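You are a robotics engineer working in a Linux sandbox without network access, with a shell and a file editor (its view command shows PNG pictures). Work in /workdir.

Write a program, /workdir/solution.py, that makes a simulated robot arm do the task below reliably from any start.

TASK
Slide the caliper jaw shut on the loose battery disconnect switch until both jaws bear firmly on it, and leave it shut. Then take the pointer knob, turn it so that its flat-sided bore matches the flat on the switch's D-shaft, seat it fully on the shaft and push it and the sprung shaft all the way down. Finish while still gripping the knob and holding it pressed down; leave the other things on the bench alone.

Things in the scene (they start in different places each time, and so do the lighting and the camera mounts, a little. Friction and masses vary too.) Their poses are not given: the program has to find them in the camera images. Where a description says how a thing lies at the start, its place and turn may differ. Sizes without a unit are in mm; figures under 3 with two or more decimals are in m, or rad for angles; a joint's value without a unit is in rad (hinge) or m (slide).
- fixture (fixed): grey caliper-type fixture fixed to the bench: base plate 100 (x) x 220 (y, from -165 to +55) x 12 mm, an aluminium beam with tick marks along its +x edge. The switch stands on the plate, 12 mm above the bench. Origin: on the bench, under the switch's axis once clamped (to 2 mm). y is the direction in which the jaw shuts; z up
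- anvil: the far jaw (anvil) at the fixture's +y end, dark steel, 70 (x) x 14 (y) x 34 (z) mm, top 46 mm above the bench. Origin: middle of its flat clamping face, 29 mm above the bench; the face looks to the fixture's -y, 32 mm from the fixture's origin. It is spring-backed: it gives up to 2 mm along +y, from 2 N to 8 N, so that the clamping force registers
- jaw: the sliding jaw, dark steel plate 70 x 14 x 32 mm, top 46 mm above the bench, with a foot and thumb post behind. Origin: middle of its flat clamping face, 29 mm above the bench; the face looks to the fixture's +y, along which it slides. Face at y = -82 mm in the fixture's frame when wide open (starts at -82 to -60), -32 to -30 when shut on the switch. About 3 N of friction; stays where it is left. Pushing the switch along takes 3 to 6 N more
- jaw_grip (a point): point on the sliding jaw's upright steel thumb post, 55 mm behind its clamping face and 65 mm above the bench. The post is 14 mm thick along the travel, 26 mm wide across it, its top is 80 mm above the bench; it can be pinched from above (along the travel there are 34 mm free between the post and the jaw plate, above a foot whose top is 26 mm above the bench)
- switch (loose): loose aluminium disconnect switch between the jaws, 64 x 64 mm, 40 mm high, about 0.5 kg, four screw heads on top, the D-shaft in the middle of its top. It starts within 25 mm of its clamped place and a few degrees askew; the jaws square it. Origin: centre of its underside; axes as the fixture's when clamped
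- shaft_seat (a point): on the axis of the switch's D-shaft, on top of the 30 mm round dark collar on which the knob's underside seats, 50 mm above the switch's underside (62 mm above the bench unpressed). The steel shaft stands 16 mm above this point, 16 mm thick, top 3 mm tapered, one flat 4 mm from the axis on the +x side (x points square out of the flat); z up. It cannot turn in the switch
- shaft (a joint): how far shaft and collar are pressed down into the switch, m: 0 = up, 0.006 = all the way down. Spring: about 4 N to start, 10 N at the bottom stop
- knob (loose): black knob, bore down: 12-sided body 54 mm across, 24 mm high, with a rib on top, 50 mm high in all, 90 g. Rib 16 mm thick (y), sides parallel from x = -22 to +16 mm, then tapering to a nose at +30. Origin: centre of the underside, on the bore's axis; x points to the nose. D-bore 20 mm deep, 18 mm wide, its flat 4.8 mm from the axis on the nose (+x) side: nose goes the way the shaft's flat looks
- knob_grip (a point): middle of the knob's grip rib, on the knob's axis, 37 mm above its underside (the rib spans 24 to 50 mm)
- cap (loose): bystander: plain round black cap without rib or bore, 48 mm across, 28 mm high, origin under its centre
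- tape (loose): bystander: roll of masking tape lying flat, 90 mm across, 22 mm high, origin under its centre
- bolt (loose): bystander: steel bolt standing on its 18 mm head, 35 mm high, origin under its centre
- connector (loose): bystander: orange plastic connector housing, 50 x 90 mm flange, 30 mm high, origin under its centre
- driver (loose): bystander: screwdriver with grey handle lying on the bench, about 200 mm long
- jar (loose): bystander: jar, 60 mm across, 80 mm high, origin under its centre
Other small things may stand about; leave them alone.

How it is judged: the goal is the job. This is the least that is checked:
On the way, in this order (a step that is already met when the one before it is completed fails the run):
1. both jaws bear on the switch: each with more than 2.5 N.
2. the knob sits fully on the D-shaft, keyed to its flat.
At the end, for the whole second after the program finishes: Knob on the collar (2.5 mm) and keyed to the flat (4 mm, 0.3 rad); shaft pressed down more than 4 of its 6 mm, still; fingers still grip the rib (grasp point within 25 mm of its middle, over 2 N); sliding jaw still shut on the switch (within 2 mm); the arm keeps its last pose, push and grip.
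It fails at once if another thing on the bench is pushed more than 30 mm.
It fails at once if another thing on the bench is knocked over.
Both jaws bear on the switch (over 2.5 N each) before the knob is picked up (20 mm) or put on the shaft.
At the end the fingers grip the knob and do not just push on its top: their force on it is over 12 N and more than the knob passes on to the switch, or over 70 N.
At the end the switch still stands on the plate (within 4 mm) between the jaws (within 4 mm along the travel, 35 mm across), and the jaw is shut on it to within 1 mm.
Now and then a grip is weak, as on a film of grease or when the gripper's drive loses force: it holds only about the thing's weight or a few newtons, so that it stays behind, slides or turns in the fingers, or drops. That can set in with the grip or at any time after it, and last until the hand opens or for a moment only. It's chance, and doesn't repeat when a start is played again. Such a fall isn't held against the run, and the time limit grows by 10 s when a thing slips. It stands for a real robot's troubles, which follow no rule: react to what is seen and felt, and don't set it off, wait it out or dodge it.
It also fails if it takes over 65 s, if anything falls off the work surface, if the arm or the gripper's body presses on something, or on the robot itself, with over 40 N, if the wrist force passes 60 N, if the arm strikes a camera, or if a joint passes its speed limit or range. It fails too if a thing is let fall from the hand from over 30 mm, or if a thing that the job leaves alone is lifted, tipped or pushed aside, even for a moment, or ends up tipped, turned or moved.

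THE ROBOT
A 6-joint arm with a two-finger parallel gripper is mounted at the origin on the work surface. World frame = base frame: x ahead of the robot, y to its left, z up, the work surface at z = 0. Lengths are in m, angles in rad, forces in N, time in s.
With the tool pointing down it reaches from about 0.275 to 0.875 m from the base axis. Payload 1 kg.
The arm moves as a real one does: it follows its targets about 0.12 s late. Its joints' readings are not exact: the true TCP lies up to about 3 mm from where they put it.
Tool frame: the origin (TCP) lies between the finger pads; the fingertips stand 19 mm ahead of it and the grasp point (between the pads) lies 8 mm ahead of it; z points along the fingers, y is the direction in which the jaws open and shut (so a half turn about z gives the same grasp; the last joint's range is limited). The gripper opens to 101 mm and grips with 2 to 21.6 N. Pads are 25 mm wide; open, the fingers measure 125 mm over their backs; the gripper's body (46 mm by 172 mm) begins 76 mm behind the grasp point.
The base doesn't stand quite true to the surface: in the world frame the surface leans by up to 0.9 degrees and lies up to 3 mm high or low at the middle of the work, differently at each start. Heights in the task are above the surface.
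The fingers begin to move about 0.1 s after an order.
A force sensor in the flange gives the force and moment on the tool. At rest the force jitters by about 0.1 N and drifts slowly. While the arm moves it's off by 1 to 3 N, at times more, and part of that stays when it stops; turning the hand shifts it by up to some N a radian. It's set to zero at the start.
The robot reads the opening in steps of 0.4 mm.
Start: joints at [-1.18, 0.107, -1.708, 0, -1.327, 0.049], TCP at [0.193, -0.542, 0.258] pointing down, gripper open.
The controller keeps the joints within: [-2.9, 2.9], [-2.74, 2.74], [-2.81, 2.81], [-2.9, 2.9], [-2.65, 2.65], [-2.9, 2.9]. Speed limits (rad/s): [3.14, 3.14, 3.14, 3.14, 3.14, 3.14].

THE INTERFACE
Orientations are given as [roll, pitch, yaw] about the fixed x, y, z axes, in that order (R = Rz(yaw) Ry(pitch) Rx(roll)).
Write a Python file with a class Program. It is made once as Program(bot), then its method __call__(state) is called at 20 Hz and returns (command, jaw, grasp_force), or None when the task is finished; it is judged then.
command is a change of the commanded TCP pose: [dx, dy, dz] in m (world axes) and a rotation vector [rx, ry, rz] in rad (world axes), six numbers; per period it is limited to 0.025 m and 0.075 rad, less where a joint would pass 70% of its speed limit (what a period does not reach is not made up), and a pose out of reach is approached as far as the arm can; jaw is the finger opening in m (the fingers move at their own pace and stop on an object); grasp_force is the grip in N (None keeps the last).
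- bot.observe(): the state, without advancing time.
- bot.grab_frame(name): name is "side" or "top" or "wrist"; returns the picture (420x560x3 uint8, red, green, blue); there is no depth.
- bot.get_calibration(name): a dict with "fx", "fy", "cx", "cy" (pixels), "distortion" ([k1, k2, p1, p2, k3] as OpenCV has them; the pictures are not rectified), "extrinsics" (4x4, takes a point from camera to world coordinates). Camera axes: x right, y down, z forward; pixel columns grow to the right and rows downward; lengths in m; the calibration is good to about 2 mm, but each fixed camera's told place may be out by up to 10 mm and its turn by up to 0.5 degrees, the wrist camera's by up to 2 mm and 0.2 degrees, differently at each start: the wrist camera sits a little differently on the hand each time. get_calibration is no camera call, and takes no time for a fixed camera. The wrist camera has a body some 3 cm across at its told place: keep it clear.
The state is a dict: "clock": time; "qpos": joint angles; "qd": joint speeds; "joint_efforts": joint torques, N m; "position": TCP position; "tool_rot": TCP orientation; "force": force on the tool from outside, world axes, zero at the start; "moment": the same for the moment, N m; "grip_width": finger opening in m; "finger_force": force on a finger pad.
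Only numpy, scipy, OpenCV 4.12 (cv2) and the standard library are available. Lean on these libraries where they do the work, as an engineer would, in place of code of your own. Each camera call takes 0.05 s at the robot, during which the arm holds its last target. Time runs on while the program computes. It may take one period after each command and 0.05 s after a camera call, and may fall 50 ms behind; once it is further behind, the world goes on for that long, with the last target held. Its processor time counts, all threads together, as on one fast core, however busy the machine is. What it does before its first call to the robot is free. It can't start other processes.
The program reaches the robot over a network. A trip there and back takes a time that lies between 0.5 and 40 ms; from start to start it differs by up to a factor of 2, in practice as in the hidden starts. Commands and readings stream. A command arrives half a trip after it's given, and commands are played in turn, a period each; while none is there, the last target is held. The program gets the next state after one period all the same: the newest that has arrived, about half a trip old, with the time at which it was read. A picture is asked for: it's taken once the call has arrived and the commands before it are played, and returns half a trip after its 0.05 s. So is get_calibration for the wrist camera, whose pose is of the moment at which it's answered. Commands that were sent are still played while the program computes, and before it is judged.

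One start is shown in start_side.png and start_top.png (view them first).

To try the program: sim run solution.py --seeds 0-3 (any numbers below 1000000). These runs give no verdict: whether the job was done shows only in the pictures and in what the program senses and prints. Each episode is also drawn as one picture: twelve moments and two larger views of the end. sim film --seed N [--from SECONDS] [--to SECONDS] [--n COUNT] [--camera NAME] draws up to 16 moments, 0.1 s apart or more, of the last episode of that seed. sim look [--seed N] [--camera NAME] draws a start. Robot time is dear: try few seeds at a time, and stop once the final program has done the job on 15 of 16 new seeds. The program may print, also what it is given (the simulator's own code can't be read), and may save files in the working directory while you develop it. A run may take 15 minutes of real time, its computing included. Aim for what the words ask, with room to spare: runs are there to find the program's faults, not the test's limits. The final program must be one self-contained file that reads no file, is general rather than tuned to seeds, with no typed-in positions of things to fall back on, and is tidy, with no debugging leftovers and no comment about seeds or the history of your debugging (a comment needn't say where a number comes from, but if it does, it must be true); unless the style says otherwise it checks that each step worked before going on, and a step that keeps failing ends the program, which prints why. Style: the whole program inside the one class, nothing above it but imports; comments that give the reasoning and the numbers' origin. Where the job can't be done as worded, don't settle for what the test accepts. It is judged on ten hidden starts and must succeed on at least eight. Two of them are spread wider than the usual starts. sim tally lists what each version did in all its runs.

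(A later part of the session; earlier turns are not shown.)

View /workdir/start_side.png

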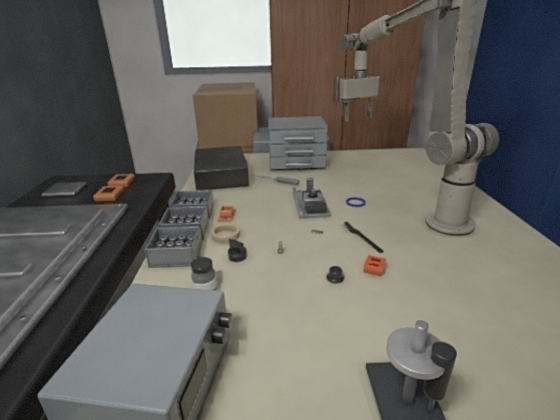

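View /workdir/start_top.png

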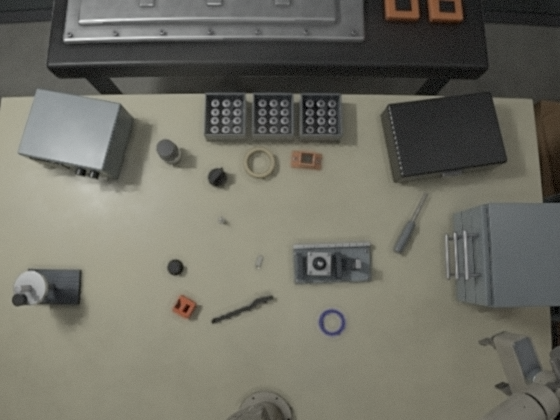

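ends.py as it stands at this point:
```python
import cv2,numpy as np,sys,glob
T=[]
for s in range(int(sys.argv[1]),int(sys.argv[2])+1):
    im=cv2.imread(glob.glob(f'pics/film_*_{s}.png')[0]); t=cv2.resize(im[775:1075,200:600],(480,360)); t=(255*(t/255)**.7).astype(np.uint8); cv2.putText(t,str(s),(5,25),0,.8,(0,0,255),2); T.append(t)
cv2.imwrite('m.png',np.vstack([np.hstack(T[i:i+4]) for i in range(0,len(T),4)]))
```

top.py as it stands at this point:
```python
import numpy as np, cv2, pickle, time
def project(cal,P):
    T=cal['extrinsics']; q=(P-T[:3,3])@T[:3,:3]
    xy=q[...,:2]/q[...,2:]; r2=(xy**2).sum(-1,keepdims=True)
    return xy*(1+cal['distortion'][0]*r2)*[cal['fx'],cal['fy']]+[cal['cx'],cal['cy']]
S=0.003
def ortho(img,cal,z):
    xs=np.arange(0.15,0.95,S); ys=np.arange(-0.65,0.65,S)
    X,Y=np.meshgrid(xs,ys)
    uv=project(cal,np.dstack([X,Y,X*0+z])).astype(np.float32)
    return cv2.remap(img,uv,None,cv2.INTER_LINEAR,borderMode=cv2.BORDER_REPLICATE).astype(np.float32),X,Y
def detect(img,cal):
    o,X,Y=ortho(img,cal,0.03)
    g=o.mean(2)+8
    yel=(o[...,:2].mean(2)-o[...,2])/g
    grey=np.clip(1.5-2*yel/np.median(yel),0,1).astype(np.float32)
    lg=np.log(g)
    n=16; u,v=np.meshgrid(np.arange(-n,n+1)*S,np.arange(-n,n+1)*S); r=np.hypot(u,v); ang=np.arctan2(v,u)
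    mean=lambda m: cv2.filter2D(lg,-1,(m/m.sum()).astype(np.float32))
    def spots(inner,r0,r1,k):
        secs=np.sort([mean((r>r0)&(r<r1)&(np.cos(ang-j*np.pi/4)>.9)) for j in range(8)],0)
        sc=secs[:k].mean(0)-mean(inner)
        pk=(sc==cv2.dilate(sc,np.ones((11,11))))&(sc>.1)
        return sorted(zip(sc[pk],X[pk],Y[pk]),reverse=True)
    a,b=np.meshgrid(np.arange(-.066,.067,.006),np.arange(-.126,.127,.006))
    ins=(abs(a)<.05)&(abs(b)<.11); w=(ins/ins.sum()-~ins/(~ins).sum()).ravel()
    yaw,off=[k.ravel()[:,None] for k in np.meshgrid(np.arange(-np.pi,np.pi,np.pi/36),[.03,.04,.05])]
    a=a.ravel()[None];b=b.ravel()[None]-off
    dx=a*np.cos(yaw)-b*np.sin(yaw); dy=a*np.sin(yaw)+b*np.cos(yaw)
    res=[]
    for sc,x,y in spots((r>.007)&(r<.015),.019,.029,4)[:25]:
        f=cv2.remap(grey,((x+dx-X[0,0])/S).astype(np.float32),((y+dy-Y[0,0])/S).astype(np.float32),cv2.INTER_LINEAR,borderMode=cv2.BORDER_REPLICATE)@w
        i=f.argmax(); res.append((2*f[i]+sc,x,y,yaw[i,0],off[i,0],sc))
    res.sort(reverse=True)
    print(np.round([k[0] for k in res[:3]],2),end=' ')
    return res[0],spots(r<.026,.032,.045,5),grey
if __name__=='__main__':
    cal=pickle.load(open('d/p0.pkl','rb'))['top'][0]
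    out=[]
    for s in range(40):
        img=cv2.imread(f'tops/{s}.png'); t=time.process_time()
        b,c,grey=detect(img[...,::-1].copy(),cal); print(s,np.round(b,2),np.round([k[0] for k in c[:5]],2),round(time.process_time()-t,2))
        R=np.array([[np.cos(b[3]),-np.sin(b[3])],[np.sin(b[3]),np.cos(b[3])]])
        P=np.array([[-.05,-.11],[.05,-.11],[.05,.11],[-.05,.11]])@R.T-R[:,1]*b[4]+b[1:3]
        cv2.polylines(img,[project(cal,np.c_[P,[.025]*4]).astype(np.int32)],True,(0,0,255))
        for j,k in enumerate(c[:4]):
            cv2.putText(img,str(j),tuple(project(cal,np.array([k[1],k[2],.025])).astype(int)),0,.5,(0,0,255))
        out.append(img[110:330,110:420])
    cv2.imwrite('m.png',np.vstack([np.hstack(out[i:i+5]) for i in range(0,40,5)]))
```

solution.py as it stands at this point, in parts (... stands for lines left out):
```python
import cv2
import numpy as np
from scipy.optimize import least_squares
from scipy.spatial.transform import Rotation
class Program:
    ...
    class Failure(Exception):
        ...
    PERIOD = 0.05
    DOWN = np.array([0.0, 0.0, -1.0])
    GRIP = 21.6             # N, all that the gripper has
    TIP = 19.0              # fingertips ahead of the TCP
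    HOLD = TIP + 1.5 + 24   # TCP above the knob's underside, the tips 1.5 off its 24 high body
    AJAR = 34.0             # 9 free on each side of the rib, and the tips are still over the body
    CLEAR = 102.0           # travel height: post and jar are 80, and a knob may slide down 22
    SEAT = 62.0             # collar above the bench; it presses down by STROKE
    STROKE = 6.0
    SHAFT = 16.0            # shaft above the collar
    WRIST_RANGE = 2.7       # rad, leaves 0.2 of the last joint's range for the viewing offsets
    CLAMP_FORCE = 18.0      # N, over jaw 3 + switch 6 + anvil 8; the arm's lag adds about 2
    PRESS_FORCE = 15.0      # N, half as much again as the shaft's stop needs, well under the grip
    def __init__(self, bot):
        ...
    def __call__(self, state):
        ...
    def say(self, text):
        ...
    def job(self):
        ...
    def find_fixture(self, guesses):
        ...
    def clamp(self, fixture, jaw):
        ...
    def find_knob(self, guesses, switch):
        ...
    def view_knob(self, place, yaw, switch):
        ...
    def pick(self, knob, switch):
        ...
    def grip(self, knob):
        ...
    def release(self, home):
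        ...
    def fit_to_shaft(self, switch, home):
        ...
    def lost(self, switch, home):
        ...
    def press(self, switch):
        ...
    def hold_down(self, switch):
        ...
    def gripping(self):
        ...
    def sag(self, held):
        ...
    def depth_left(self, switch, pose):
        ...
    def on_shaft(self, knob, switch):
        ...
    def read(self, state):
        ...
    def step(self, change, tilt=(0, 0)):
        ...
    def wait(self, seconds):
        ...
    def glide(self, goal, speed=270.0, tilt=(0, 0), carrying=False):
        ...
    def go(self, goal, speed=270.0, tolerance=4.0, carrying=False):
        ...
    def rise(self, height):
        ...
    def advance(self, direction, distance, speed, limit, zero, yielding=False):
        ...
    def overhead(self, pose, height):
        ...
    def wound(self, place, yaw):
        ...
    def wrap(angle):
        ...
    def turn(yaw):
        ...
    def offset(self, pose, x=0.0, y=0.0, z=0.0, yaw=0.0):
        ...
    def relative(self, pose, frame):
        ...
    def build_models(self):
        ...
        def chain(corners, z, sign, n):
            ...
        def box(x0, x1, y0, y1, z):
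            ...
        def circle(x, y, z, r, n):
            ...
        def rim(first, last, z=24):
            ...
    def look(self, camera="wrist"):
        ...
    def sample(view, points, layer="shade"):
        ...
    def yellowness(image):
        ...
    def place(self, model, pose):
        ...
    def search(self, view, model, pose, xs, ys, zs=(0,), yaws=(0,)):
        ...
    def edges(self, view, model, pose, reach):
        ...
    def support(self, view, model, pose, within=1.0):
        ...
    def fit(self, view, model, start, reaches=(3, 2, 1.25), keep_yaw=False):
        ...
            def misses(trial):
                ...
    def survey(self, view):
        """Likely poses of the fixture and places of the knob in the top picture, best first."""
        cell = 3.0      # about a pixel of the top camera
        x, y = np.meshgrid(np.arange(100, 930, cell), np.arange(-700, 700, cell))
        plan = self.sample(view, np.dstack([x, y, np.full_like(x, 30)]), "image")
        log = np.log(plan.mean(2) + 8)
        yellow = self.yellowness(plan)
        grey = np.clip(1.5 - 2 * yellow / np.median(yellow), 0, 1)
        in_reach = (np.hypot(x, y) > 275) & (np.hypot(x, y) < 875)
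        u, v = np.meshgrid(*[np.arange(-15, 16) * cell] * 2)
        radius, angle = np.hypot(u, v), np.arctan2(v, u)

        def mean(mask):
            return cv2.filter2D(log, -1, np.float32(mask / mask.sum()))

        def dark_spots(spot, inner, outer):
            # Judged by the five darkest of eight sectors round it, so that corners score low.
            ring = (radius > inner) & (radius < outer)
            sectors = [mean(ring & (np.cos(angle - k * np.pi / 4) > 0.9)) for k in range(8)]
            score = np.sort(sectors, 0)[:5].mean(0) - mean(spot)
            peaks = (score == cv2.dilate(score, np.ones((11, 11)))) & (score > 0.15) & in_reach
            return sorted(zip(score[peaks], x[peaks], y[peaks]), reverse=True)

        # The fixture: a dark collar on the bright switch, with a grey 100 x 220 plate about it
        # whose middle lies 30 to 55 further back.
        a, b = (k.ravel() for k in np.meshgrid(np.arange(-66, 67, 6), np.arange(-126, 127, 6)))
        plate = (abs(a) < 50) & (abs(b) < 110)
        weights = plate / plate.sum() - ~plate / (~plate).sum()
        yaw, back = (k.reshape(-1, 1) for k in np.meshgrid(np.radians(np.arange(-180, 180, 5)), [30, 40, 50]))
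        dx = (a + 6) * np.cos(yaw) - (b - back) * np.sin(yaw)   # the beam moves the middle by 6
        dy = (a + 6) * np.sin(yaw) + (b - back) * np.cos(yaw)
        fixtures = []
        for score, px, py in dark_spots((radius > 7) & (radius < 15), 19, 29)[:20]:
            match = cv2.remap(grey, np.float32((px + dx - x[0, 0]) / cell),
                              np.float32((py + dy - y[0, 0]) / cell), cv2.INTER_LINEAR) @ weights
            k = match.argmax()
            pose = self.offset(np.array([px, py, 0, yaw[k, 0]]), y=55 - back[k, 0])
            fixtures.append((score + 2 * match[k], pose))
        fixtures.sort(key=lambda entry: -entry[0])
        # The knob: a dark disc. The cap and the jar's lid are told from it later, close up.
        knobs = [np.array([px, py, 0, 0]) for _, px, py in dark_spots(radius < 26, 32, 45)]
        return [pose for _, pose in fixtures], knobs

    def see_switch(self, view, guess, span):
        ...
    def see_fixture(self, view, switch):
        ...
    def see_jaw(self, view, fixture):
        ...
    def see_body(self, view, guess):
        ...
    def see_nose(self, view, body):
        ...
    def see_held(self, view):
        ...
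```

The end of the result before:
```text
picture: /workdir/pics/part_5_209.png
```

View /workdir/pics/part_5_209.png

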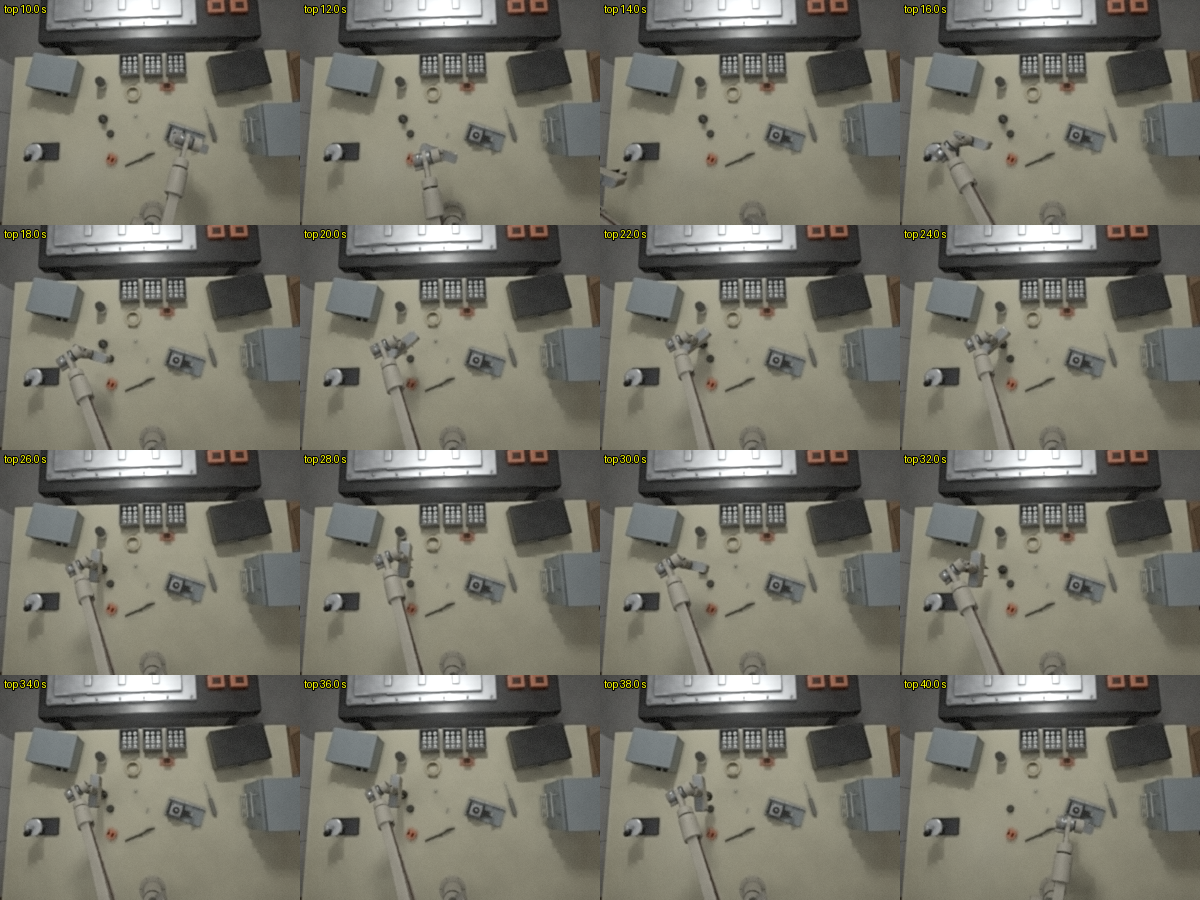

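```bash
cd /workdir; cp solution.py sol_v16.py; for s in $(seq 40 119) 209 109; do f=$(sim look --seed $s --camera top | awk '{print $2}'); mv $f tops/$s.png; done
python3 - <<'E'
s=open('/workdir/solution.py').read()
a="""        # The knob: a dark disc. The cap and the jar's lid are told from it later, close up.
        knobs = [np.array([px, py, 0, 0]) for _, px, py in dark_spots(radius < 26, 32, 45)]
"""
b="""        # The knob: a dark disc with mostly bare bench about it. That keeps the hand away from
        # dark parts of the tall grey equipment. The cap is told from it later, close up.
        about = (radius > 36) & (radius < 90)
        knobs = [np.array([px, py, 0, 0])
                 for _, px, py in dark_spots(radius < 26, 32, 45, mean(grey, about) < 0.3)]
"""
assert a in s
s=s.replace(a,b).replace("np.arange(-15, 16) * cell","np.arange(-30, 31) * cell")
s=s.replace("""def mean(mask):
            return cv2.filter2D(log, -1,""","""def mean(layer, mask):
            return cv2.filter2D(layer, -1,""").replace("[mean(ring &","[mean(log, ring &").replace("- mean(spot)","- mean(log, spot)")
s=s.replace("def dark_spots(spot, inner, outer):","def dark_spots(spot, inner, outer, allowed=True):").replace("& in_reach\n","& in_reach & allowed\n")
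open('/workdir/solution.py','w').write(s)
E
cat > st.py <<'E'
import pickle,glob,cv2,numpy as np,sol_v16,importlib,time
src=open('solution.py').read().replace("        return [pose for _, pose in fixtures], knobs","        self.G=lambda p:float(mean(grey,about)[int(round((p[1]+700)/3)),int(round((p[0]-100)/3))])\n        return [pose for _, pose in fixtures], knobs")
ns={};exec(src,ns); cv2.setNumThreads(1)
cal=pickle.load(open('d/p0.pkl','rb'))['top'][0];F=cal['extrinsics']
A=sol_v16.Program.__new__(sol_v16.Program);B=ns['Program'].__new__(ns['Program']);T=[]
from top import project
for s in list(range(120))+[209]:
    im=cv2.imread(f'tops/{s}.png');v=dict(image=im[...,::-1].astype(np.float32),eye=F[:3,3]*1000,axes=F[:3,:3],lens=cal['distortion'],focal=np.array([cal['fx'],cal['fy']]),centre=np.array([cal['cx'],cal['cy']]))
    f0,k0=A.survey(v);t=time.process_time();f,k=B.survey(v);t=time.process_time()-t
    fm=lambda k:' '.join('(%d,%d|%.2f)'%(p[0],p[1],B.G(p)) for p in k[:4])
    print(s,'yaw %.1f'%f[0][3],'same' if np.allclose(f[0],f0[0]) else 'DIFF',fm(k0),' -> ',fm(k) if fm(k)!=fm(k0) else '=')
    c=[cv2.getRectSubPix(im,(36,36),tuple(project(cal,np.r_[p[:2],30]/1000))) for p in k[:3]]; c+= [c[0]*0]*(3-len(c))
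    T.append(cv2.copyMakeBorder(cv2.resize(np.hstack(c),None,fx=2,fy=2,interpolation=cv2.INTER_CUBIC),3,3,8,8,0))
print(t);T+=[T[0]*0]*7
cv2.imwrite('m.png',np.vstack([np.hstack(T[i:i+8]) for i in range(0,128,8)]))
E
python3 st.py
```

View /workdir/m.png

```text
0 yaw -0.3 same (547,290|0.00) (445,278|0.00) (736,-208|0.04) (733,-184|0.05)  ->  =
1 yaw 0.3 same (559,284|-0.00) (622,152|0.00) (715,242|0.00) (703,-202|0.00)  ->  =
2 yaw -0.3 same (592,131|0.02) (523,218|-0.00) (706,-133|0.08) (583,-94|0.62)  ->  (592,131|0.02) (523,218|-0.00) (706,-133|0.08) (319,203|0.00)
3 yaw 0.0 same (547,164|0.00) (655,155|0.00) (736,-232|0.02) (745,242|0.00)  ->  =
4 yaw -0.4 same (511,101|0.00) (502,248|-0.00) (694,-208|0.06) (694,-184|0.10)  ->  =
5 yaw -0.1 same (511,272|0.03) (550,200|0.04) (721,-238|0.00) (343,698|0.53)  ->  (511,272|0.03) (550,200|0.04) (721,-238|0.00) (319,218|-0.00)
6 yaw -0.2 same (640,311|0.02) (463,233|-0.00) (748,338|0.01) (349,698|0.56)  ->  (640,311|0.02) (463,233|-0.00) (748,338|0.01) (742,-211|0.14)
7 yaw -0.3 same (469,314|0.00) (625,218|-0.00) (697,-259|0.00) (703,-235|0.00)  ->  =
8 yaw 0.2 same (637,275|0.00) (454,230|-0.00) (772,254|0.00) (703,-202|0.00)  ->  =
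9 yaw 0.2 same (454,272|-0.00) (664,230|0.00) (736,-157|0.12) (682,509|0.41)  ->  (454,272|-0.00) (664,230|0.00) (736,-157|0.12) (298,188|0.00)
10 yaw -0.3 same (700,197|0.00) (532,251|-0.00) (751,-193|0.18) (391,698|0.63)  ->  (700,197|0.00) (532,251|-0.00) (751,-193|0.18) (349,206|-0.00)
11 yaw -0.4 same (535,179|0.02) (613,203|0.04) (709,-220|0.00) (325,662|0.39)  ->  (535,179|0.02) (613,203|0.04) (709,-220|0.00) (307,173|-0.00)
12 yaw -0.3 same (562,302|0.00) (493,194|0.07) (343,698|0.49) (709,299|0.00)  ->  (562,302|0.00) (493,194|0.07) (709,299|0.00) (736,-163|0.09)
13 yaw -0.2 same (589,134|0.00) (502,266|-0.00) (700,-163|0.00) (337,698|0.50)  ->  (589,134|0.00) (502,266|-0.00) (700,-163|0.00) (322,206|-0.00)
14 yaw 0.3 same (553,344|0.00) (490,212|0.00) (742,-181|0.03) (487,-220|0.63)  ->  (553,344|0.00) (490,212|0.00) (742,-181|0.03) (343,227|0.00)
15 yaw -0.3 same (559,254|-0.00) (508,113|0.00) (736,-142|0.02) (367,665|0.34)  ->  (559,254|-0.00) (508,113|0.00) (736,-142|0.02) (748,275|0.08)
16 yaw -0.1 same (526,311|-0.00) (562,188|0.00) (316,653|0.36) (592,-304|0.00)  ->  (526,311|-0.00) (562,188|0.00) (592,-304|0.00) (301,191|0.00)
17 yaw -0.2 same (622,149|0.00) (511,227|0.00) (748,-163|0.11) (769,299|0.00)  ->  =
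18 yaw -0.3 same (688,80|0.00) (499,263|0.00) (724,-196|0.00) (415,-190|0.64)  ->  (688,80|0.00) (499,263|0.00) (724,-196|0.00) (349,203|-0.00)
19 yaw -0.3 same (727,-169|0.09) (457,245|-0.00) (556,227|0.00) (343,698|0.59)  ->  (727,-169|0.09) (457,245|-0.00) (556,227|0.00) (307,203|-0.00)
20 yaw 0.0 same (559,221|0.00) (436,176|0.00) (742,-151|0.06) (100,-637|0.02)  ->  =
21 yaw -0.4 same (520,182|0.01) (481,257|0.01) (736,-184|0.16) (718,332|-0.00)  ->  =
22 yaw 0.1 same (484,194|0.02) (574,185|0.02) (751,335|0.07) (718,-205|0.02)  ->  =
23 yaw -0.3 same (616,323|0.00) (529,194|0.01) (745,-154|0.07) (346,212|-0.00)  ->  =
24 yaw -0.1 same (655,251|0.01) (436,251|-0.00) (712,-229|0.02) (466,-271|0.63)  ->  (655,251|0.01) (436,251|-0.00) (712,-229|0.02) (751,308|0.01)
25 yaw -0.1 same (589,218|0.00) (676,155|0.00) (721,-148|0.00) (346,665|0.40)  ->  (589,218|0.00) (676,155|0.00) (721,-148|0.00) (355,-7|0.00)
26 yaw 0.1 same (643,278|0.00) (520,185|-0.00) (739,-196|0.24) (370,533|0.32)  ->  (643,278|0.00) (520,185|-0.00) (739,-196|0.24) (334,209|-0.00)
27 yaw -0.2 same (661,308|0.03) (511,191|0.00) (757,-208|0.14) (757,-184|0.15)  ->  =
28 yaw -0.3 same (619,203|0.00) (457,251|0.00) (712,-139|0.05) (430,-70|0.66)  ->  (619,203|0.00) (457,251|0.00) (712,-139|0.05) (781,326|0.06)
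29 yaw -0.1 same (547,218|-0.00) (601,113|0.00) (715,-208|0.00) (721,-184|0.00)  ->  =
30 yaw 0.1 same (571,188|0.00) (439,176|-0.00) (610,-304|0.00) (307,698|0.50)  ->  (571,188|0.00) (439,176|-0.00) (610,-304|0.00) (718,290|0.00)
31 yaw -0.2 same (442,254|-0.00) (619,140|0.00) (712,-142|0.04) (526,-244|0.61)  ->  (442,254|-0.00) (619,140|0.00) (712,-142|0.04) (718,-118|0.06)
32 yaw -0.2 same (508,206|0.00) (604,170|0.00) (766,-166|0.10) (349,698|0.59)  ->  (508,206|0.00) (604,170|0.00) (766,-166|0.10) (760,-142|0.06)
33 yaw -0.2 same (547,152|0.02) (610,200|0.05) (379,698|0.71) (739,-178|0.01)  ->  (547,152|0.02) (610,200|0.05) (739,-178|0.01) (808,299|0.00)
34 yaw 0.1 same (628,113|0.06) (430,233|-0.00) (361,698|0.57) (760,305|0.00)  ->  (628,113|0.06) (430,233|-0.00) (760,305|0.00) (721,-205|0.05)
35 yaw 0.3 same (616,194|0.00) (490,236|0.00) (736,-250|0.02) (319,698|0.54)  ->  (616,194|0.00) (490,236|0.00) (736,-250|0.02) (298,185|-0.00)
36 yaw -0.1 same (613,218|0.00) (502,179|0.00) (712,-175|0.00) (358,569|0.33)  ->  (613,218|0.00) (502,179|0.00) (712,-175|0.00) (175,-700|0.05)
37 yaw 0.2 same (370,203|0.00) (625,143|0.00) (697,260|0.01) (715,-187|0.04)  ->  =
38 yaw 0.1 same (541,143|0.00) (634,161|0.01) (718,-184|0.00) (376,578|0.50)  ->  (541,143|0.00) (634,161|0.01) (718,-184|0.00) (325,182|-0.00)
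39 yaw -0.2 same (463,191|0.00) (622,230|-0.00) (742,-178|0.11) (757,302|0.00)  ->  =
40 yaw -0.3 same (415,65|0.00) (643,227|-0.00) (778,293|0.01) (325,665|0.46)  ->  (415,65|0.00) (643,227|-0.00) (778,293|0.01) (733,-193|0.13)
41 yaw 0.3 same (538,122|-0.00) (640,242|-0.00) (727,-199|0.04) (751,302|0.00)  ->  =
42 yaw 0.2 same (499,149|-0.00) (592,281|0.00) (742,-148|0.04) (724,50|-0.00)  ->  =
43 yaw 0.3 same (616,260|0.00) (481,233|-0.00) (745,-181|0.08) (361,548|0.33)  ->  (616,260|0.00) (481,233|-0.00) (745,-181|0.08) (325,221|-0.00)
44 yaw 0.3 same (454,140|0.00) (613,179|-0.00) (718,-181|0.02) (721,-157|0.03)  ->  =
45 yaw 0.2 same (454,338|-0.00) (730,296|0.01) (613,218|-0.00) (739,-76|0.18)  ->  =
46 yaw 0.1 same (529,98|0.01) (505,242|-0.00) (757,-157|0.06) (757,-133|0.05)  ->  =
47 yaw -0.3 same (676,248|-0.00) (493,182|0.04) (100,-700|0.00) (772,-220|0.11)  ->  =
48 yaw 0.1 same (589,323|-0.00) (499,134|0.00) (721,-220|-0.00) (724,281|0.00)  ->  =
49 yaw 0.1 same (592,107|0.00) (439,215|0.00) (727,-196|0.04) (319,671|0.46)  ->  (592,107|0.00) (439,215|0.00) (727,-196|0.04) (304,176|-0.00)
50 yaw 0.3 same (508,176|0.00) (628,194|0.00) (730,-187|0.02) (352,554|0.33)  ->  (508,176|0.00) (628,194|0.00) (730,-187|0.02) (706,335|0.00)
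51 yaw -0.3 same (529,251|0.03) (466,197|0.04) (745,275|0.01) (352,698|0.63)  ->  (529,251|0.03) (466,197|0.04) (745,275|0.01) (595,-322|-0.00)
52 yaw -0.3 same (394,197|0.00) (592,212|-0.00) (712,-151|0.02) (334,698|0.65)  ->  (394,197|0.00) (592,212|-0.00) (712,-151|0.02) (712,-127|0.02)
53 yaw 0.3 same (679,167|-0.00) (484,182|0.00) (742,-133|0.06) (739,-109|0.08)  ->  =
54 yaw 0.0 same (622,257|-0.00) (484,254|-0.00) (346,698|0.59) (103,-661|0.00)  ->  (622,257|-0.00) (484,254|-0.00) (103,-661|0.00) (772,281|0.00)
55 yaw -0.2 same (436,101|0.00) (640,245|0.00) (739,-172|0.03) (805,257|0.00)  ->  =
56 yaw 0.2 same (550,215|0.02) (625,188|0.04) (751,-214|0.10) (610,-202|0.64)  ->  (550,215|0.02) (625,188|0.04) (751,-214|0.10) (100,-667|0.00)
57 yaw -0.1 same (520,131|0.01) (562,212|0.03) (718,-166|0.05) (580,-145|0.67)  ->  (520,131|0.01) (562,212|0.03) (718,-166|0.05) (310,170|0.00)
58 yaw -0.2 same (682,74|0.00) (490,182|0.02) (343,656|0.34) (709,-253|0.02)  ->  (682,74|0.00) (490,182|0.02) (709,-253|0.02) (715,278|0.01)
59 yaw -0.1 same (412,284|-0.00) (724,-127|0.02) (625,200|-0.00) (730,-103|0.03)  ->  =
60 yaw 0.3 same (616,200|0.00) (508,224|0.00) (745,-211|0.04) (364,698|0.52)  ->  (616,200|0.00) (508,224|0.00) (745,-211|0.04) (181,-700|0.05)
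61 yaw 0.2 same (502,164|0.03) (631,188|0.00) (352,698|0.72) (706,-145|0.01)  ->  (502,164|0.03) (631,188|0.00) (706,-145|0.01) (703,-121|0.00)
62 yaw -0.3 same (460,143|0.00) (577,236|0.00) (100,-643|0.01) (763,284|0.01)  ->  =
63 yaw 0.0 same (595,245|-0.00) (475,212|0.00) (757,365|0.02) (769,-163|0.21)  ->  =
64 yaw -0.1 same (610,221|-0.00) (436,254|-0.00) (748,-217|0.06) (565,-160|0.65)  ->  (610,221|-0.00) (436,254|-0.00) (748,-217|0.06) (331,-10|0.00)
65 yaw -0.3 same (580,116|0.00) (628,257|-0.00) (802,332|0.03) (751,-169|0.15)  ->  =
66 yaw 0.1 same (664,164|0.00) (520,200|-0.00) (733,-166|0.01) (712,488|0.57)  ->  (664,164|0.00) (520,200|-0.00) (733,-166|0.01) (325,194|-0.00)
67 yaw -0.1 same (649,122|0.00) (781,281|0.00) (508,296|0.00) (727,-139|0.10)  ->  =
68 yaw 0.1 same (544,122|0.00) (565,224|0.01) (736,-223|0.15) (610,-154|0.67)  ->  (544,122|0.00) (565,224|0.01) (736,-223|0.15) (304,185|-0.00)
69 yaw 0.2 same (550,206|0.00) (643,182|0.01) (727,257|0.00) (358,575|0.46)  ->  (550,206|0.00) (643,182|0.01) (727,257|0.00) (739,-73|0.18)
70 yaw 0.3 same (544,200|-0.00) (436,158|-0.00) (373,698|0.63) (751,-211|0.10)  ->  (544,200|-0.00) (436,158|-0.00) (751,-211|0.10) (100,-661|0.00)
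71 yaw 0.1 same (577,236|0.00) (640,161|0.00) (736,-154|0.03) (331,671|0.47)  ->  (577,236|0.00) (640,161|0.00) (736,-154|0.03) (325,194|-0.00)
72 yaw -0.3 same (481,263|-0.00) (562,194|0.00) (334,698|0.53) (697,-250|0.00)  ->  (481,263|-0.00) (562,194|0.00) (697,-250|0.00) (313,-13|0.00)
73 yaw 0.3 same (616,203|-0.00) (502,149|0.00) (751,-208|0.12) (370,659|0.50)  ->  (616,203|-0.00) (502,149|0.00) (751,-208|0.12) (745,-187|0.10)
74 yaw 0.0 same (511,185|0.01) (508,275|0.03) (706,-148|0.02) (694,521|0.64)  ->  (511,185|0.01) (508,275|0.03) (706,-148|0.02) (301,227|0.00)
75 yaw 0.1 same (439,167|0.00) (616,203|0.00) (709,-211|0.03) (706,293|0.00)  ->  =
76 yaw 0.2 same (550,296|0.01) (634,281|0.04) (637,-286|0.00) (355,611|0.52)  ->  (550,296|0.01) (634,281|0.04) (637,-286|0.00) (328,227|-0.00)
77 yaw -0.2 same (517,293|0.02) (487,206|0.02) (595,-364|0.02) (640,-118|0.58)  ->  (517,293|0.02) (487,206|0.02) (595,-364|0.02) (328,200|0.00)
78 yaw 0.2 same (622,242|0.00) (472,245|-0.00) (769,-214|0.10) (358,530|0.34)  ->  (622,242|0.00) (472,245|-0.00) (769,-214|0.10) (325,176|-0.00)
79 yaw -0.3 same (445,164|0.00) (715,284|0.00) (631,164|0.00) (358,698|0.58)  ->  (445,164|0.00) (715,284|0.00) (631,164|0.00) (724,-133|0.03)
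80 yaw 0.0 same (616,176|0.00) (454,203|-0.00) (757,-190|0.12) (382,509|0.31)  ->  (616,176|0.00) (454,203|-0.00) (757,-190|0.12) (343,170|-0.00)
81 yaw 0.1 same (502,248|0.00) (514,146|0.00) (721,-235|0.00) (349,572|0.49)  ->  (502,248|0.00) (514,146|0.00) (721,-235|0.00) (313,179|-0.00)
82 yaw 0.3 same (451,128|0.00) (616,224|-0.00) (745,-187|0.09) (610,-97|0.68)  ->  (451,128|0.00) (616,224|-0.00) (745,-187|0.09) (346,212|0.00)
83 yaw -0.1 same (100,-700|-0.00) (664,107|-0.00) (487,218|0.00) (751,311|0.00)  ->  =
84 yaw 0.3 same (541,206|0.00) (646,173|0.00) (739,-127|0.12) (373,698|0.58)  ->  (541,206|0.00) (646,173|0.00) (739,-127|0.12) (100,-631|0.06)
85 yaw 0.0 same (598,359|-0.00) (733,272|0.00) (559,206|-0.00) (322,698|0.60)  ->  (598,359|-0.00) (733,272|0.00) (559,206|-0.00) (709,-154|0.02)
86 yaw -0.1 same (502,68|0.00) (487,257|-0.00) (754,272|0.00) (685,-235|0.00)  ->  =
87 yaw -0.1 same (616,248|-0.00) (460,281|0.00) (364,698|0.61) (100,-658|0.00)  ->  (616,248|-0.00) (460,281|0.00) (100,-658|0.00) (772,-184|0.23)
88 yaw 0.2 same (412,323|0.00) (625,245|0.00) (373,698|0.62) (760,-133|0.09)  ->  (412,323|0.00) (625,245|0.00) (760,-133|0.09) (763,311|0.00)
89 yaw -0.3 same (499,137|0.00) (490,242|0.01) (691,-178|0.01) (607,-19|0.70)  ->  (499,137|0.00) (490,242|0.01) (691,-178|0.01) (301,191|0.00)
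90 yaw 0.0 same (466,254|0.00) (553,272|0.01) (331,698|0.61) (721,-130|0.05)  ->  (466,254|0.00) (553,272|0.01) (721,-130|0.05) (715,-106|0.02)
91 yaw -0.2 same (394,221|-0.00) (631,227|-0.00) (754,-196|0.04) (352,656|0.38)  ->  (394,221|-0.00) (631,227|-0.00) (754,-196|0.04) (100,-700|0.00)
92 yaw -0.2 same (415,275|-0.00) (598,245|0.00) (721,-139|0.01) (796,302|0.00)  ->  =
93 yaw -0.1 same (478,269|0.00) (643,326|0.00) (715,-163|0.00) (724,-139|0.03)  ->  =
94 yaw -0.3 same (697,149|0.05) (487,263|-0.00) (724,-181|0.03) (556,2|0.68)  ->  (697,149|0.05) (487,263|-0.00) (724,-181|0.03) (328,233|-0.00)
95 yaw -0.2 same (589,116|0.00) (589,227|0.00) (817,284|0.02) (709,-160|0.00)  ->  =
96 yaw -0.1 same (619,101|0.00) (457,260|-0.00) (715,284|0.00) (709,-235|0.00)  ->  =
97 yaw 0.3 same (628,197|0.00) (445,260|-0.00) (790,320|0.02) (100,-655|0.00)  ->  =
98 yaw -0.2 same (499,203|0.03) (589,227|0.02) (370,698|0.51) (712,-214|0.00)  ->  (499,203|0.03) (589,227|0.02) (712,-214|0.00) (766,308|0.11)
99 yaw 0.3 same (481,197|0.00) (712,-283|0.00) (670,215|0.00) (409,605|0.51)  ->  (481,197|0.00) (712,-283|0.00) (670,215|0.00) (334,227|0.00)
100 yaw -0.3 same (337,698|0.58) (490,251|-0.00) (592,203|-0.00) (736,329|0.00)  ->  (490,251|-0.00) (592,203|-0.00) (736,329|0.00) (748,-217|0.05)
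101 yaw 0.0 same (649,266|0.02) (493,242|-0.00) (748,-235|0.02) (751,272|0.01)  ->  =
102 yaw -0.2 same (598,332|-0.00) (463,284|-0.00) (706,-145|0.00) (745,326|0.00)  ->  =
103 yaw 0.3 same (601,362|0.00) (490,179|0.00) (760,-214|0.02) (340,698|0.48)  ->  (601,362|0.00) (490,179|0.00) (760,-214|0.02) (763,-193|0.04)
104 yaw -0.3 same (499,200|-0.00) (742,293|0.00) (604,236|0.00) (754,-151|0.13)  ->  =
105 yaw -0.1 same (538,152|0.00) (634,203|0.00) (727,-151|0.01) (346,698|0.62)  ->  (538,152|0.00) (634,203|0.00) (727,-151|0.01) (328,206|-0.00)
106 yaw 0.0 same (490,125|0.00) (565,191|0.02) (730,-136|0.03) (100,-700|0.00)  ->  =
107 yaw 0.2 same (553,275|-0.00) (364,698|0.53) (781,302|0.02) (451,233|0.00)  ->  (553,275|-0.00) (781,302|0.02) (451,233|0.00) (100,-646|0.00)
108 yaw -0.2 same (586,209|0.00) (445,257|-0.00) (724,-208|0.10) (736,272|0.00)  ->  =
109 yaw -0.2 same (586,233|0.04) (556,311|0.04) (718,-181|0.00) (367,569|0.32)  ->  (586,233|0.04) (556,311|0.04) (718,-181|0.00) (322,215|0.00)
110 yaw 0.0 same (391,206|-0.00) (616,185|0.00) (748,242|0.00) (736,-235|0.15)  ->  =
111 yaw 0.2 same (574,302|0.00) (475,176|-0.00) (706,-232|0.00) (706,-208|0.00)  ->  =
112 yaw -0.3 same (616,221|-0.00) (496,257|-0.00) (373,698|0.58) (724,-148|0.00)  ->  (616,221|-0.00) (496,257|-0.00) (724,-148|0.00) (727,-127|0.00)
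113 yaw 0.1 same (508,266|-0.00) (610,149|-0.00) (733,-205|0.09) (730,-181|0.08)  ->  =
114 yaw 0.1 same (571,188|-0.00) (454,176|-0.00) (736,-220|0.00) (814,242|0.00)  ->  =
115 yaw 0.3 same (640,236|-0.00) (100,-700|-0.00) (766,-181|0.06) (763,-157|0.05)  ->  =
116 yaw 0.3 same (100,-700|0.00) (463,164|0.00) (706,188|0.00) (334,692|0.52)  ->  (100,-700|0.00) (463,164|0.00) (706,188|0.00) (322,212|-0.00)
117 yaw -0.1 same (589,137|0.01) (568,218|0.04) (700,-208|0.00) (703,-184|0.00)  ->  =
118 yaw -0.2 same (622,209|-0.00) (481,182|-0.00) (763,-181|0.09) (328,659|0.40)  ->  (622,209|-0.00) (481,182|-0.00) (763,-181|0.09) (328,161|-0.00)
119 yaw -0.3 same (475,248|-0.00) (601,185|0.00) (736,-244|0.02) (724,275|0.01)  ->  =
209 yaw -0.3 same (535,248|0.01) (448,203|0.00) (766,272|0.00) (322,671|0.48)  ->  (535,248|0.01) (448,203|0.00) (766,272|0.00) (721,-133|0.00)
0.5491449660000001
```

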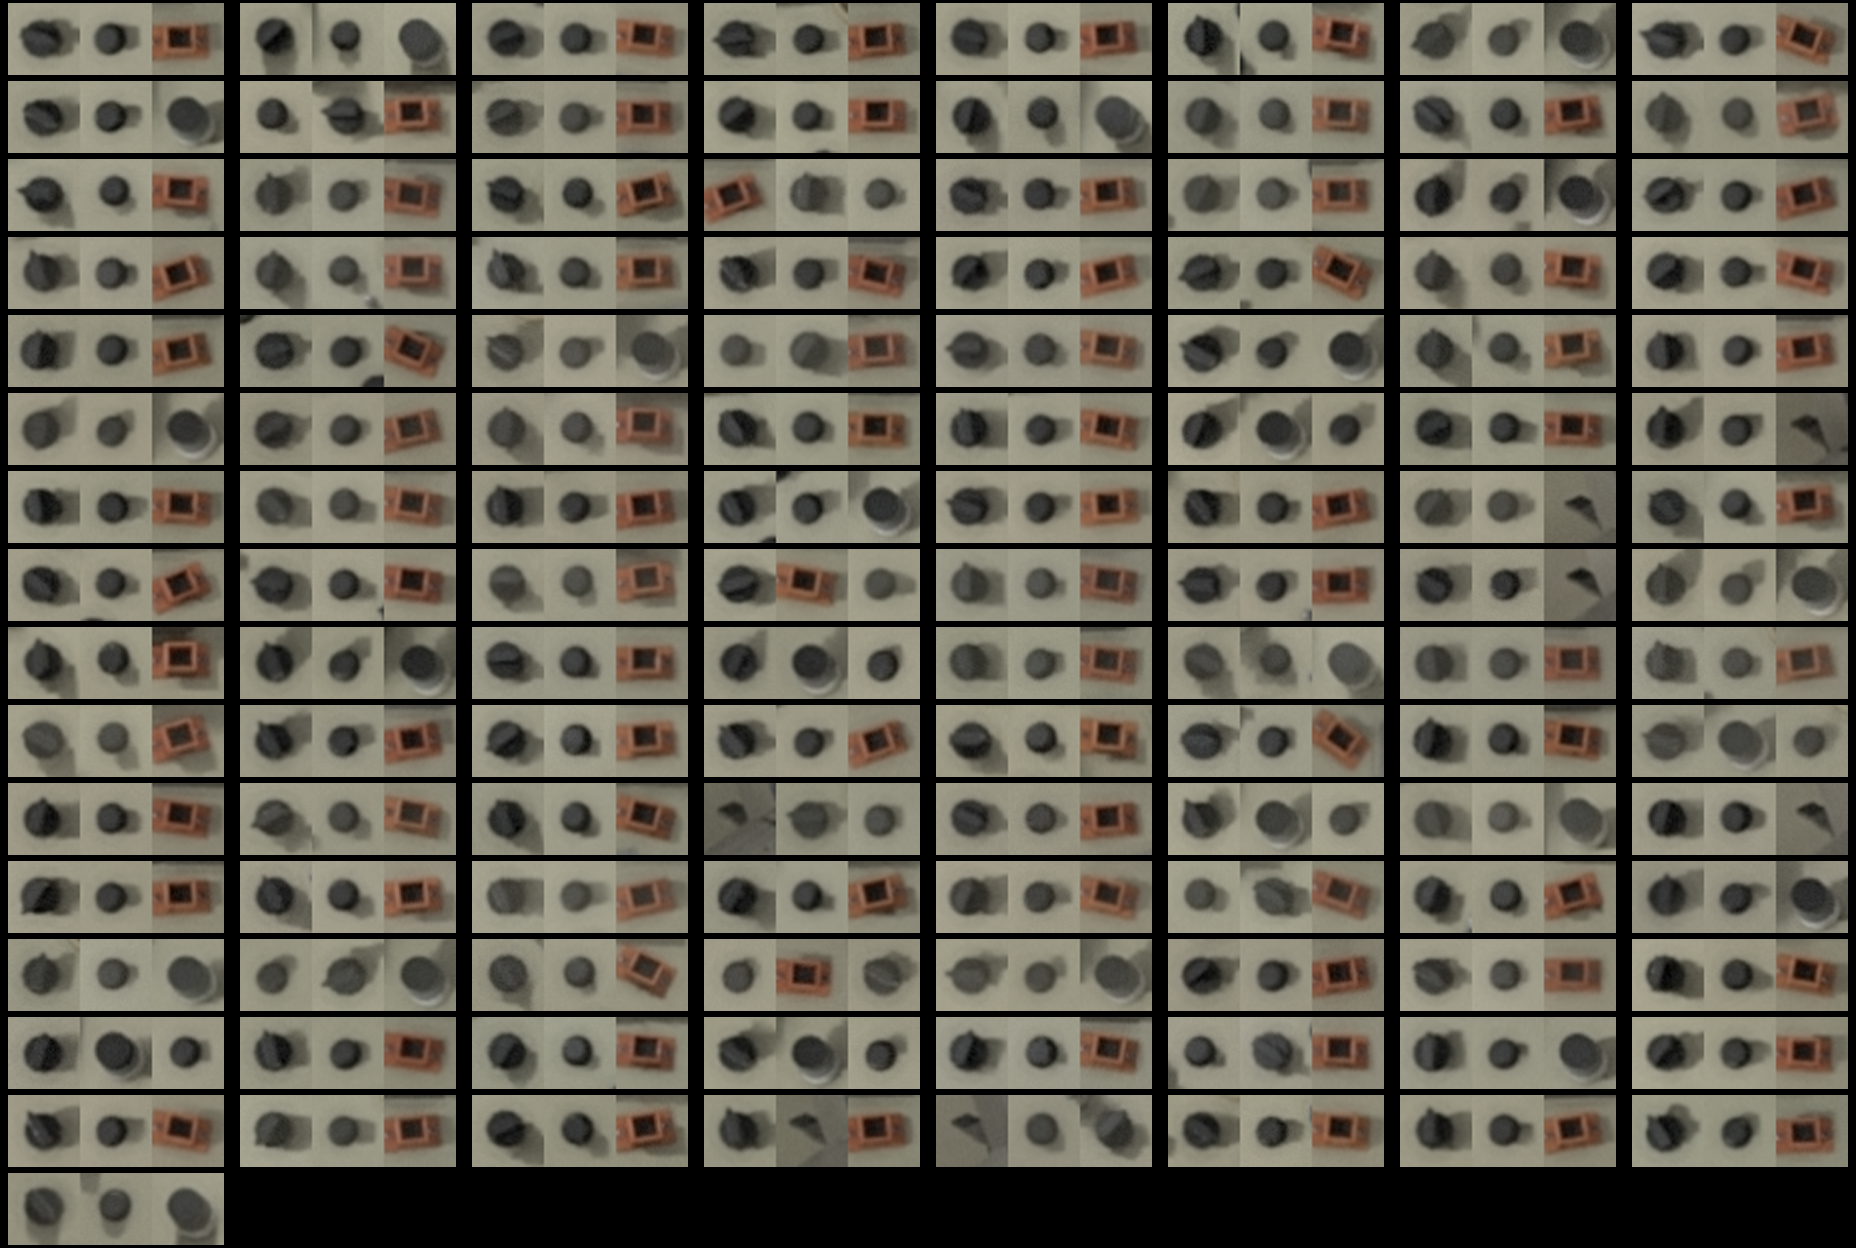

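```bash
cd /workdir; python3 - <<'E'
s=open('/workdir/solution.py').read()
a="        in_reach = (np.hypot(x, y) > 275) & (np.hypot(x, y) < 875)\n"
assert a in s
s=s.replace(a,"""        # Within the arm's reach, and not where the camera sees the hand itself.
        in_reach = (np.hypot(x, y) > 275) & (np.hypot(x, y) < 875)
        in_reach &= np.hypot(x - self.pose[0], y - self.pose[1]) > 250
""")
open('/workdir/solution.py','w').write(s)
E
sim run solution.py --seeds 209 | grep -v drawn; sim run solution.py --seeds 300-307 | grep -v drawn; python3 ends.py 300 307
```

View /workdir/m.png

```text
seed 209: ran (44.28 s, 0.92 s of it while the program computed)
  peaks (forces smoothed over 0.04 s; joint_speed as a share of its limit): {'wrist_N': 21.16, 'joint_speed': 0.53}
  printed:
    43.0 s: done: the switch is clamped, the knob is on its shaft and held down
1 run
seed 300: ran (32.12 s, 0.89 s of it while the program computed)
  peaks (forces smoothed over 0.04 s; joint_speed as a share of its limit): {'wrist_N': 19.9, 'joint_speed': 0.45}
  printed:
    30.8 s: done: the switch is clamped, the knob is on its shaft and held down
seed 301: ran (31.41 s, 0.65 s of it while the program computed)
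  peaks (forces smoothed over 0.04 s; joint_speed as a share of its limit): {'wrist_N': 20.0, 'joint_speed': 0.47}
  printed:
    30.1 s: done: the switch is clamped, the knob is on its shaft and held down
seed 302: ran (32.92 s, 0.97 s of it while the program computed)
  peaks (forces smoothed over 0.04 s; joint_speed as a share of its limit): {'wrist_N': 20.09, 'joint_speed': 0.5}
  printed:
    31.6 s: done: the switch is clamped, the knob is on its shaft and held down
seed 303: ran (28.07 s, 0.67 s of it while the program computed)
  peaks (forces smoothed over 0.04 s; joint_speed as a share of its limit): {'wrist_N': 19.94, 'joint_speed': 0.41}
  printed:
    26.8 s: done: the switch is clamped, the knob is on its shaft and held down
seed 304: ran (28.0 s, 0.73 s of it while the program computed)
  peaks (forces smoothed over 0.04 s; joint_speed as a share of its limit): {'wrist_N': 19.58, 'joint_speed': 0.47}
  printed:
    26.7 s: done: the switch is clamped, the knob is on its shaft and held down
seed 305: ran (28.12 s, 0.74 s of it while the program computed)
  peaks (forces smoothed over 0.04 s; joint_speed as a share of its limit): {'wrist_N': 19.27, 'joint_speed': 0.34}
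  printed:
    26.8 s: done: the switch is clamped, the knob is on its shaft and held down
seed 306: ran (30.32 s, 0.83 s of it while the program computed)
  peaks (forces smoothed over 0.04 s; joint_speed as a share of its limit): {'wrist_N': 20.46, 'joint_speed': 0.46}
  printed:
    29.0 s: done: the switch is clamped, the knob is on its shaft and held down
seed 307: ran (41.68 s, 0.98 s of it while the program computed)
  peaks (forces smoothed over 0.04 s; joint_speed as a share of its limit): {'wrist_N': 20.05, 'joint_speed': 0.51}
  printed:
    40.4 s: done: the switch is clamped, the knob is on its shaft and held down
8 run
```

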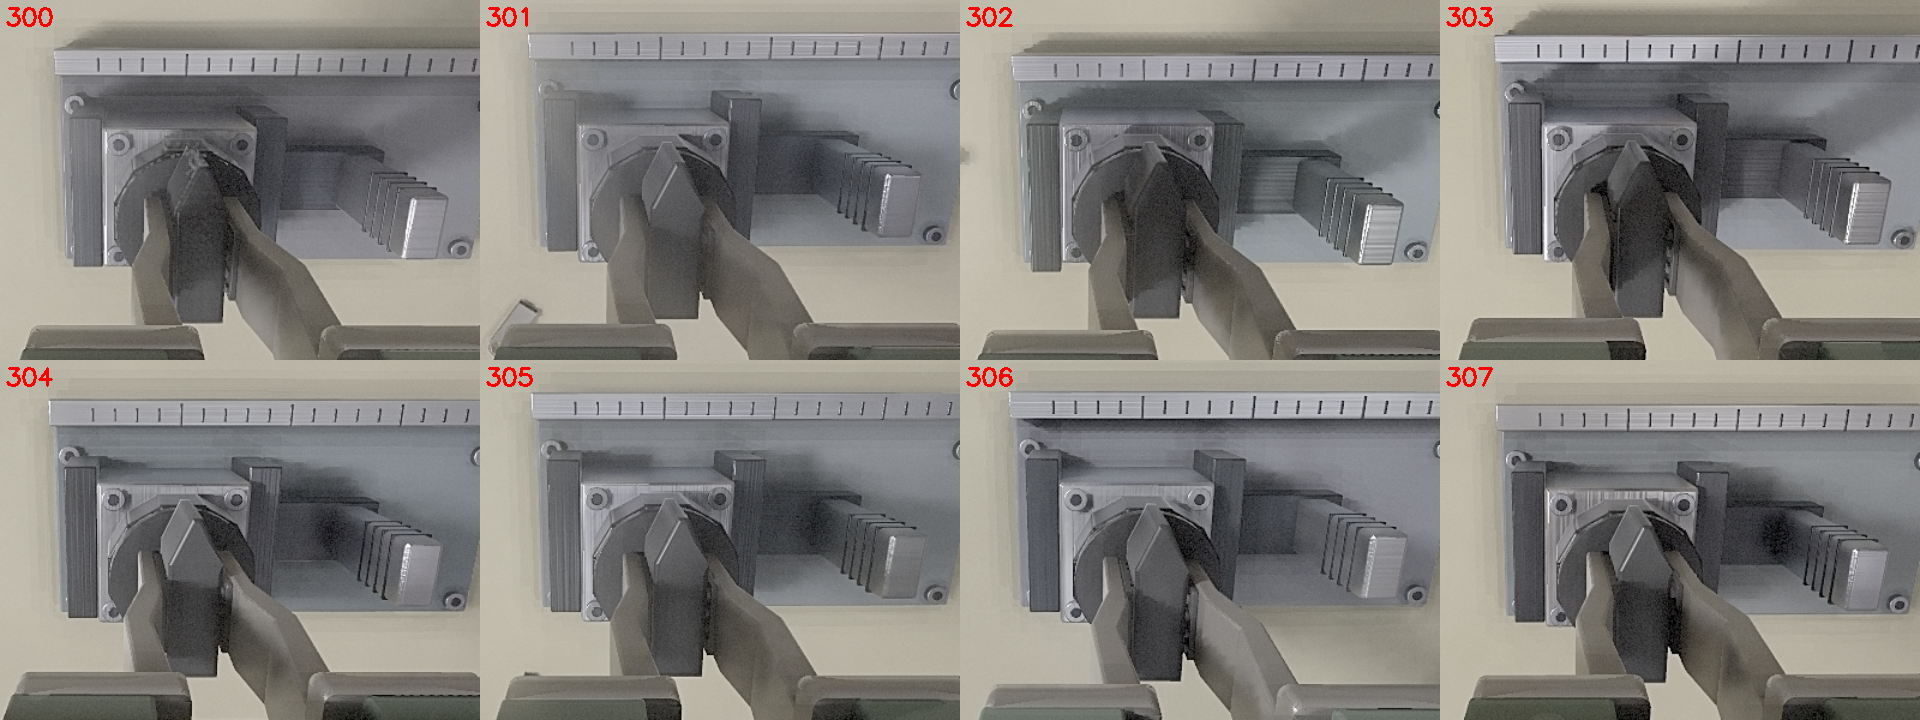

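```bash
cd /workdir; sim run solution.py --seeds 308-315 | grep -v drawn; python3 ends.py 308 315; sim tally | tail -1; grep -n -i "seed\|debug\|open(" solution.py; head -8 solution.py; wc -l solution.py
```

View /workdir/m.png

```text
seed 308: ran (28.72 s, 0.74 s of it while the program computed)
  peaks (forces smoothed over 0.04 s; joint_speed as a share of its limit): {'wrist_N': 19.48, 'joint_speed': 0.44}
  printed:
    27.4 s: done: the switch is clamped, the knob is on its shaft and held down
seed 309: ran (27.79 s, 0.82 s of it while the program computed)
  peaks (forces smoothed over 0.04 s; joint_speed as a share of its limit): {'wrist_N': 19.24, 'joint_speed': 0.25}
  printed:
    26.5 s: done: the switch is clamped, the knob is on its shaft and held down
seed 310: ran (28.74 s, 0.75 s of it while the program computed)
  peaks (forces smoothed over 0.04 s; joint_speed as a share of its limit): {'wrist_N': 20.73, 'joint_speed': 0.56}
  printed:
    27.4 s: done: the switch is clamped, the knob is on its shaft and held down
seed 311: ran (28.81 s, 0.89 s of it while the program computed)
  peaks (forces smoothed over 0.04 s; joint_speed as a share of its limit): {'wrist_N': 21.33, 'joint_speed': 0.45}
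  printed:
    27.5 s: done: the switch is clamped, the knob is on its shaft and held down
seed 312: ran (28.28 s, 0.58 s of it while the program computed)
  peaks (forces smoothed over 0.04 s; joint_speed as a share of its limit): {'wrist_N': 20.31, 'joint_speed': 0.29}
  printed:
    27.0 s: done: the switch is clamped, the knob is on its shaft and held down
seed 313: ran (30.71 s, 0.68 s of it while the program computed)
  peaks (forces smoothed over 0.04 s; joint_speed as a share of its limit): {'wrist_N': 19.72, 'joint_speed': 0.49}
  printed:
    29.4 s: done: the switch is clamped, the knob is on its shaft and held down
seed 314: ran (30.91 s, 0.66 s of it while the program computed)
  peaks (forces smoothed over 0.04 s; joint_speed as a share of its limit): {'wrist_N': 20.63, 'joint_speed': 0.3}
  printed:
    29.6 s: done: the switch is clamped, the knob is on its shaft and held down
seed 315: ran (32.89 s, 0.71 s of it while the program computed)
  peaks (forces smoothed over 0.04 s; joint_speed as a share of its limit): {'wrist_N': 19.08, 'joint_speed': 0.48}
  printed:
    31.6 s: done: the switch is clamped, the knob is on its shaft and held down
8 run
version 17, solution.py as it stands: 17 runs, on seeds 209,300-315; peak wrist force 21 N, highest fall 0 mm, largest shift of a thing to be left alone 0 mm
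import cv2
import numpy as np
from scipy.optimize import least_squares
from scipy.spatial.transform import Rotation


class Program:
    """Clamp the switch, then key the knob onto its shaft and hold it pressed down.
641 solution.py
```

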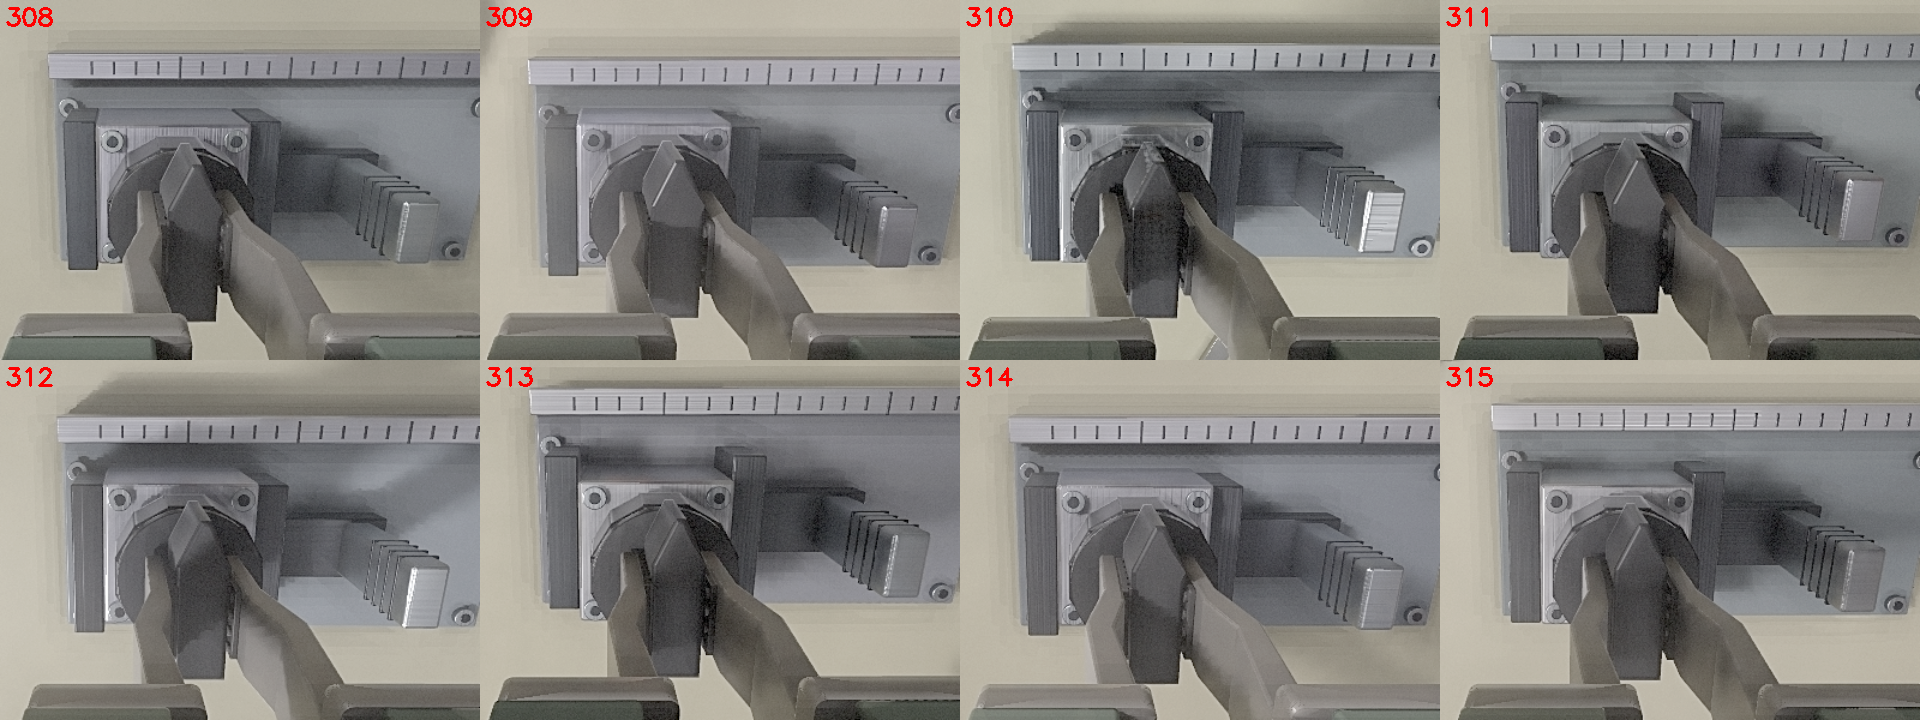

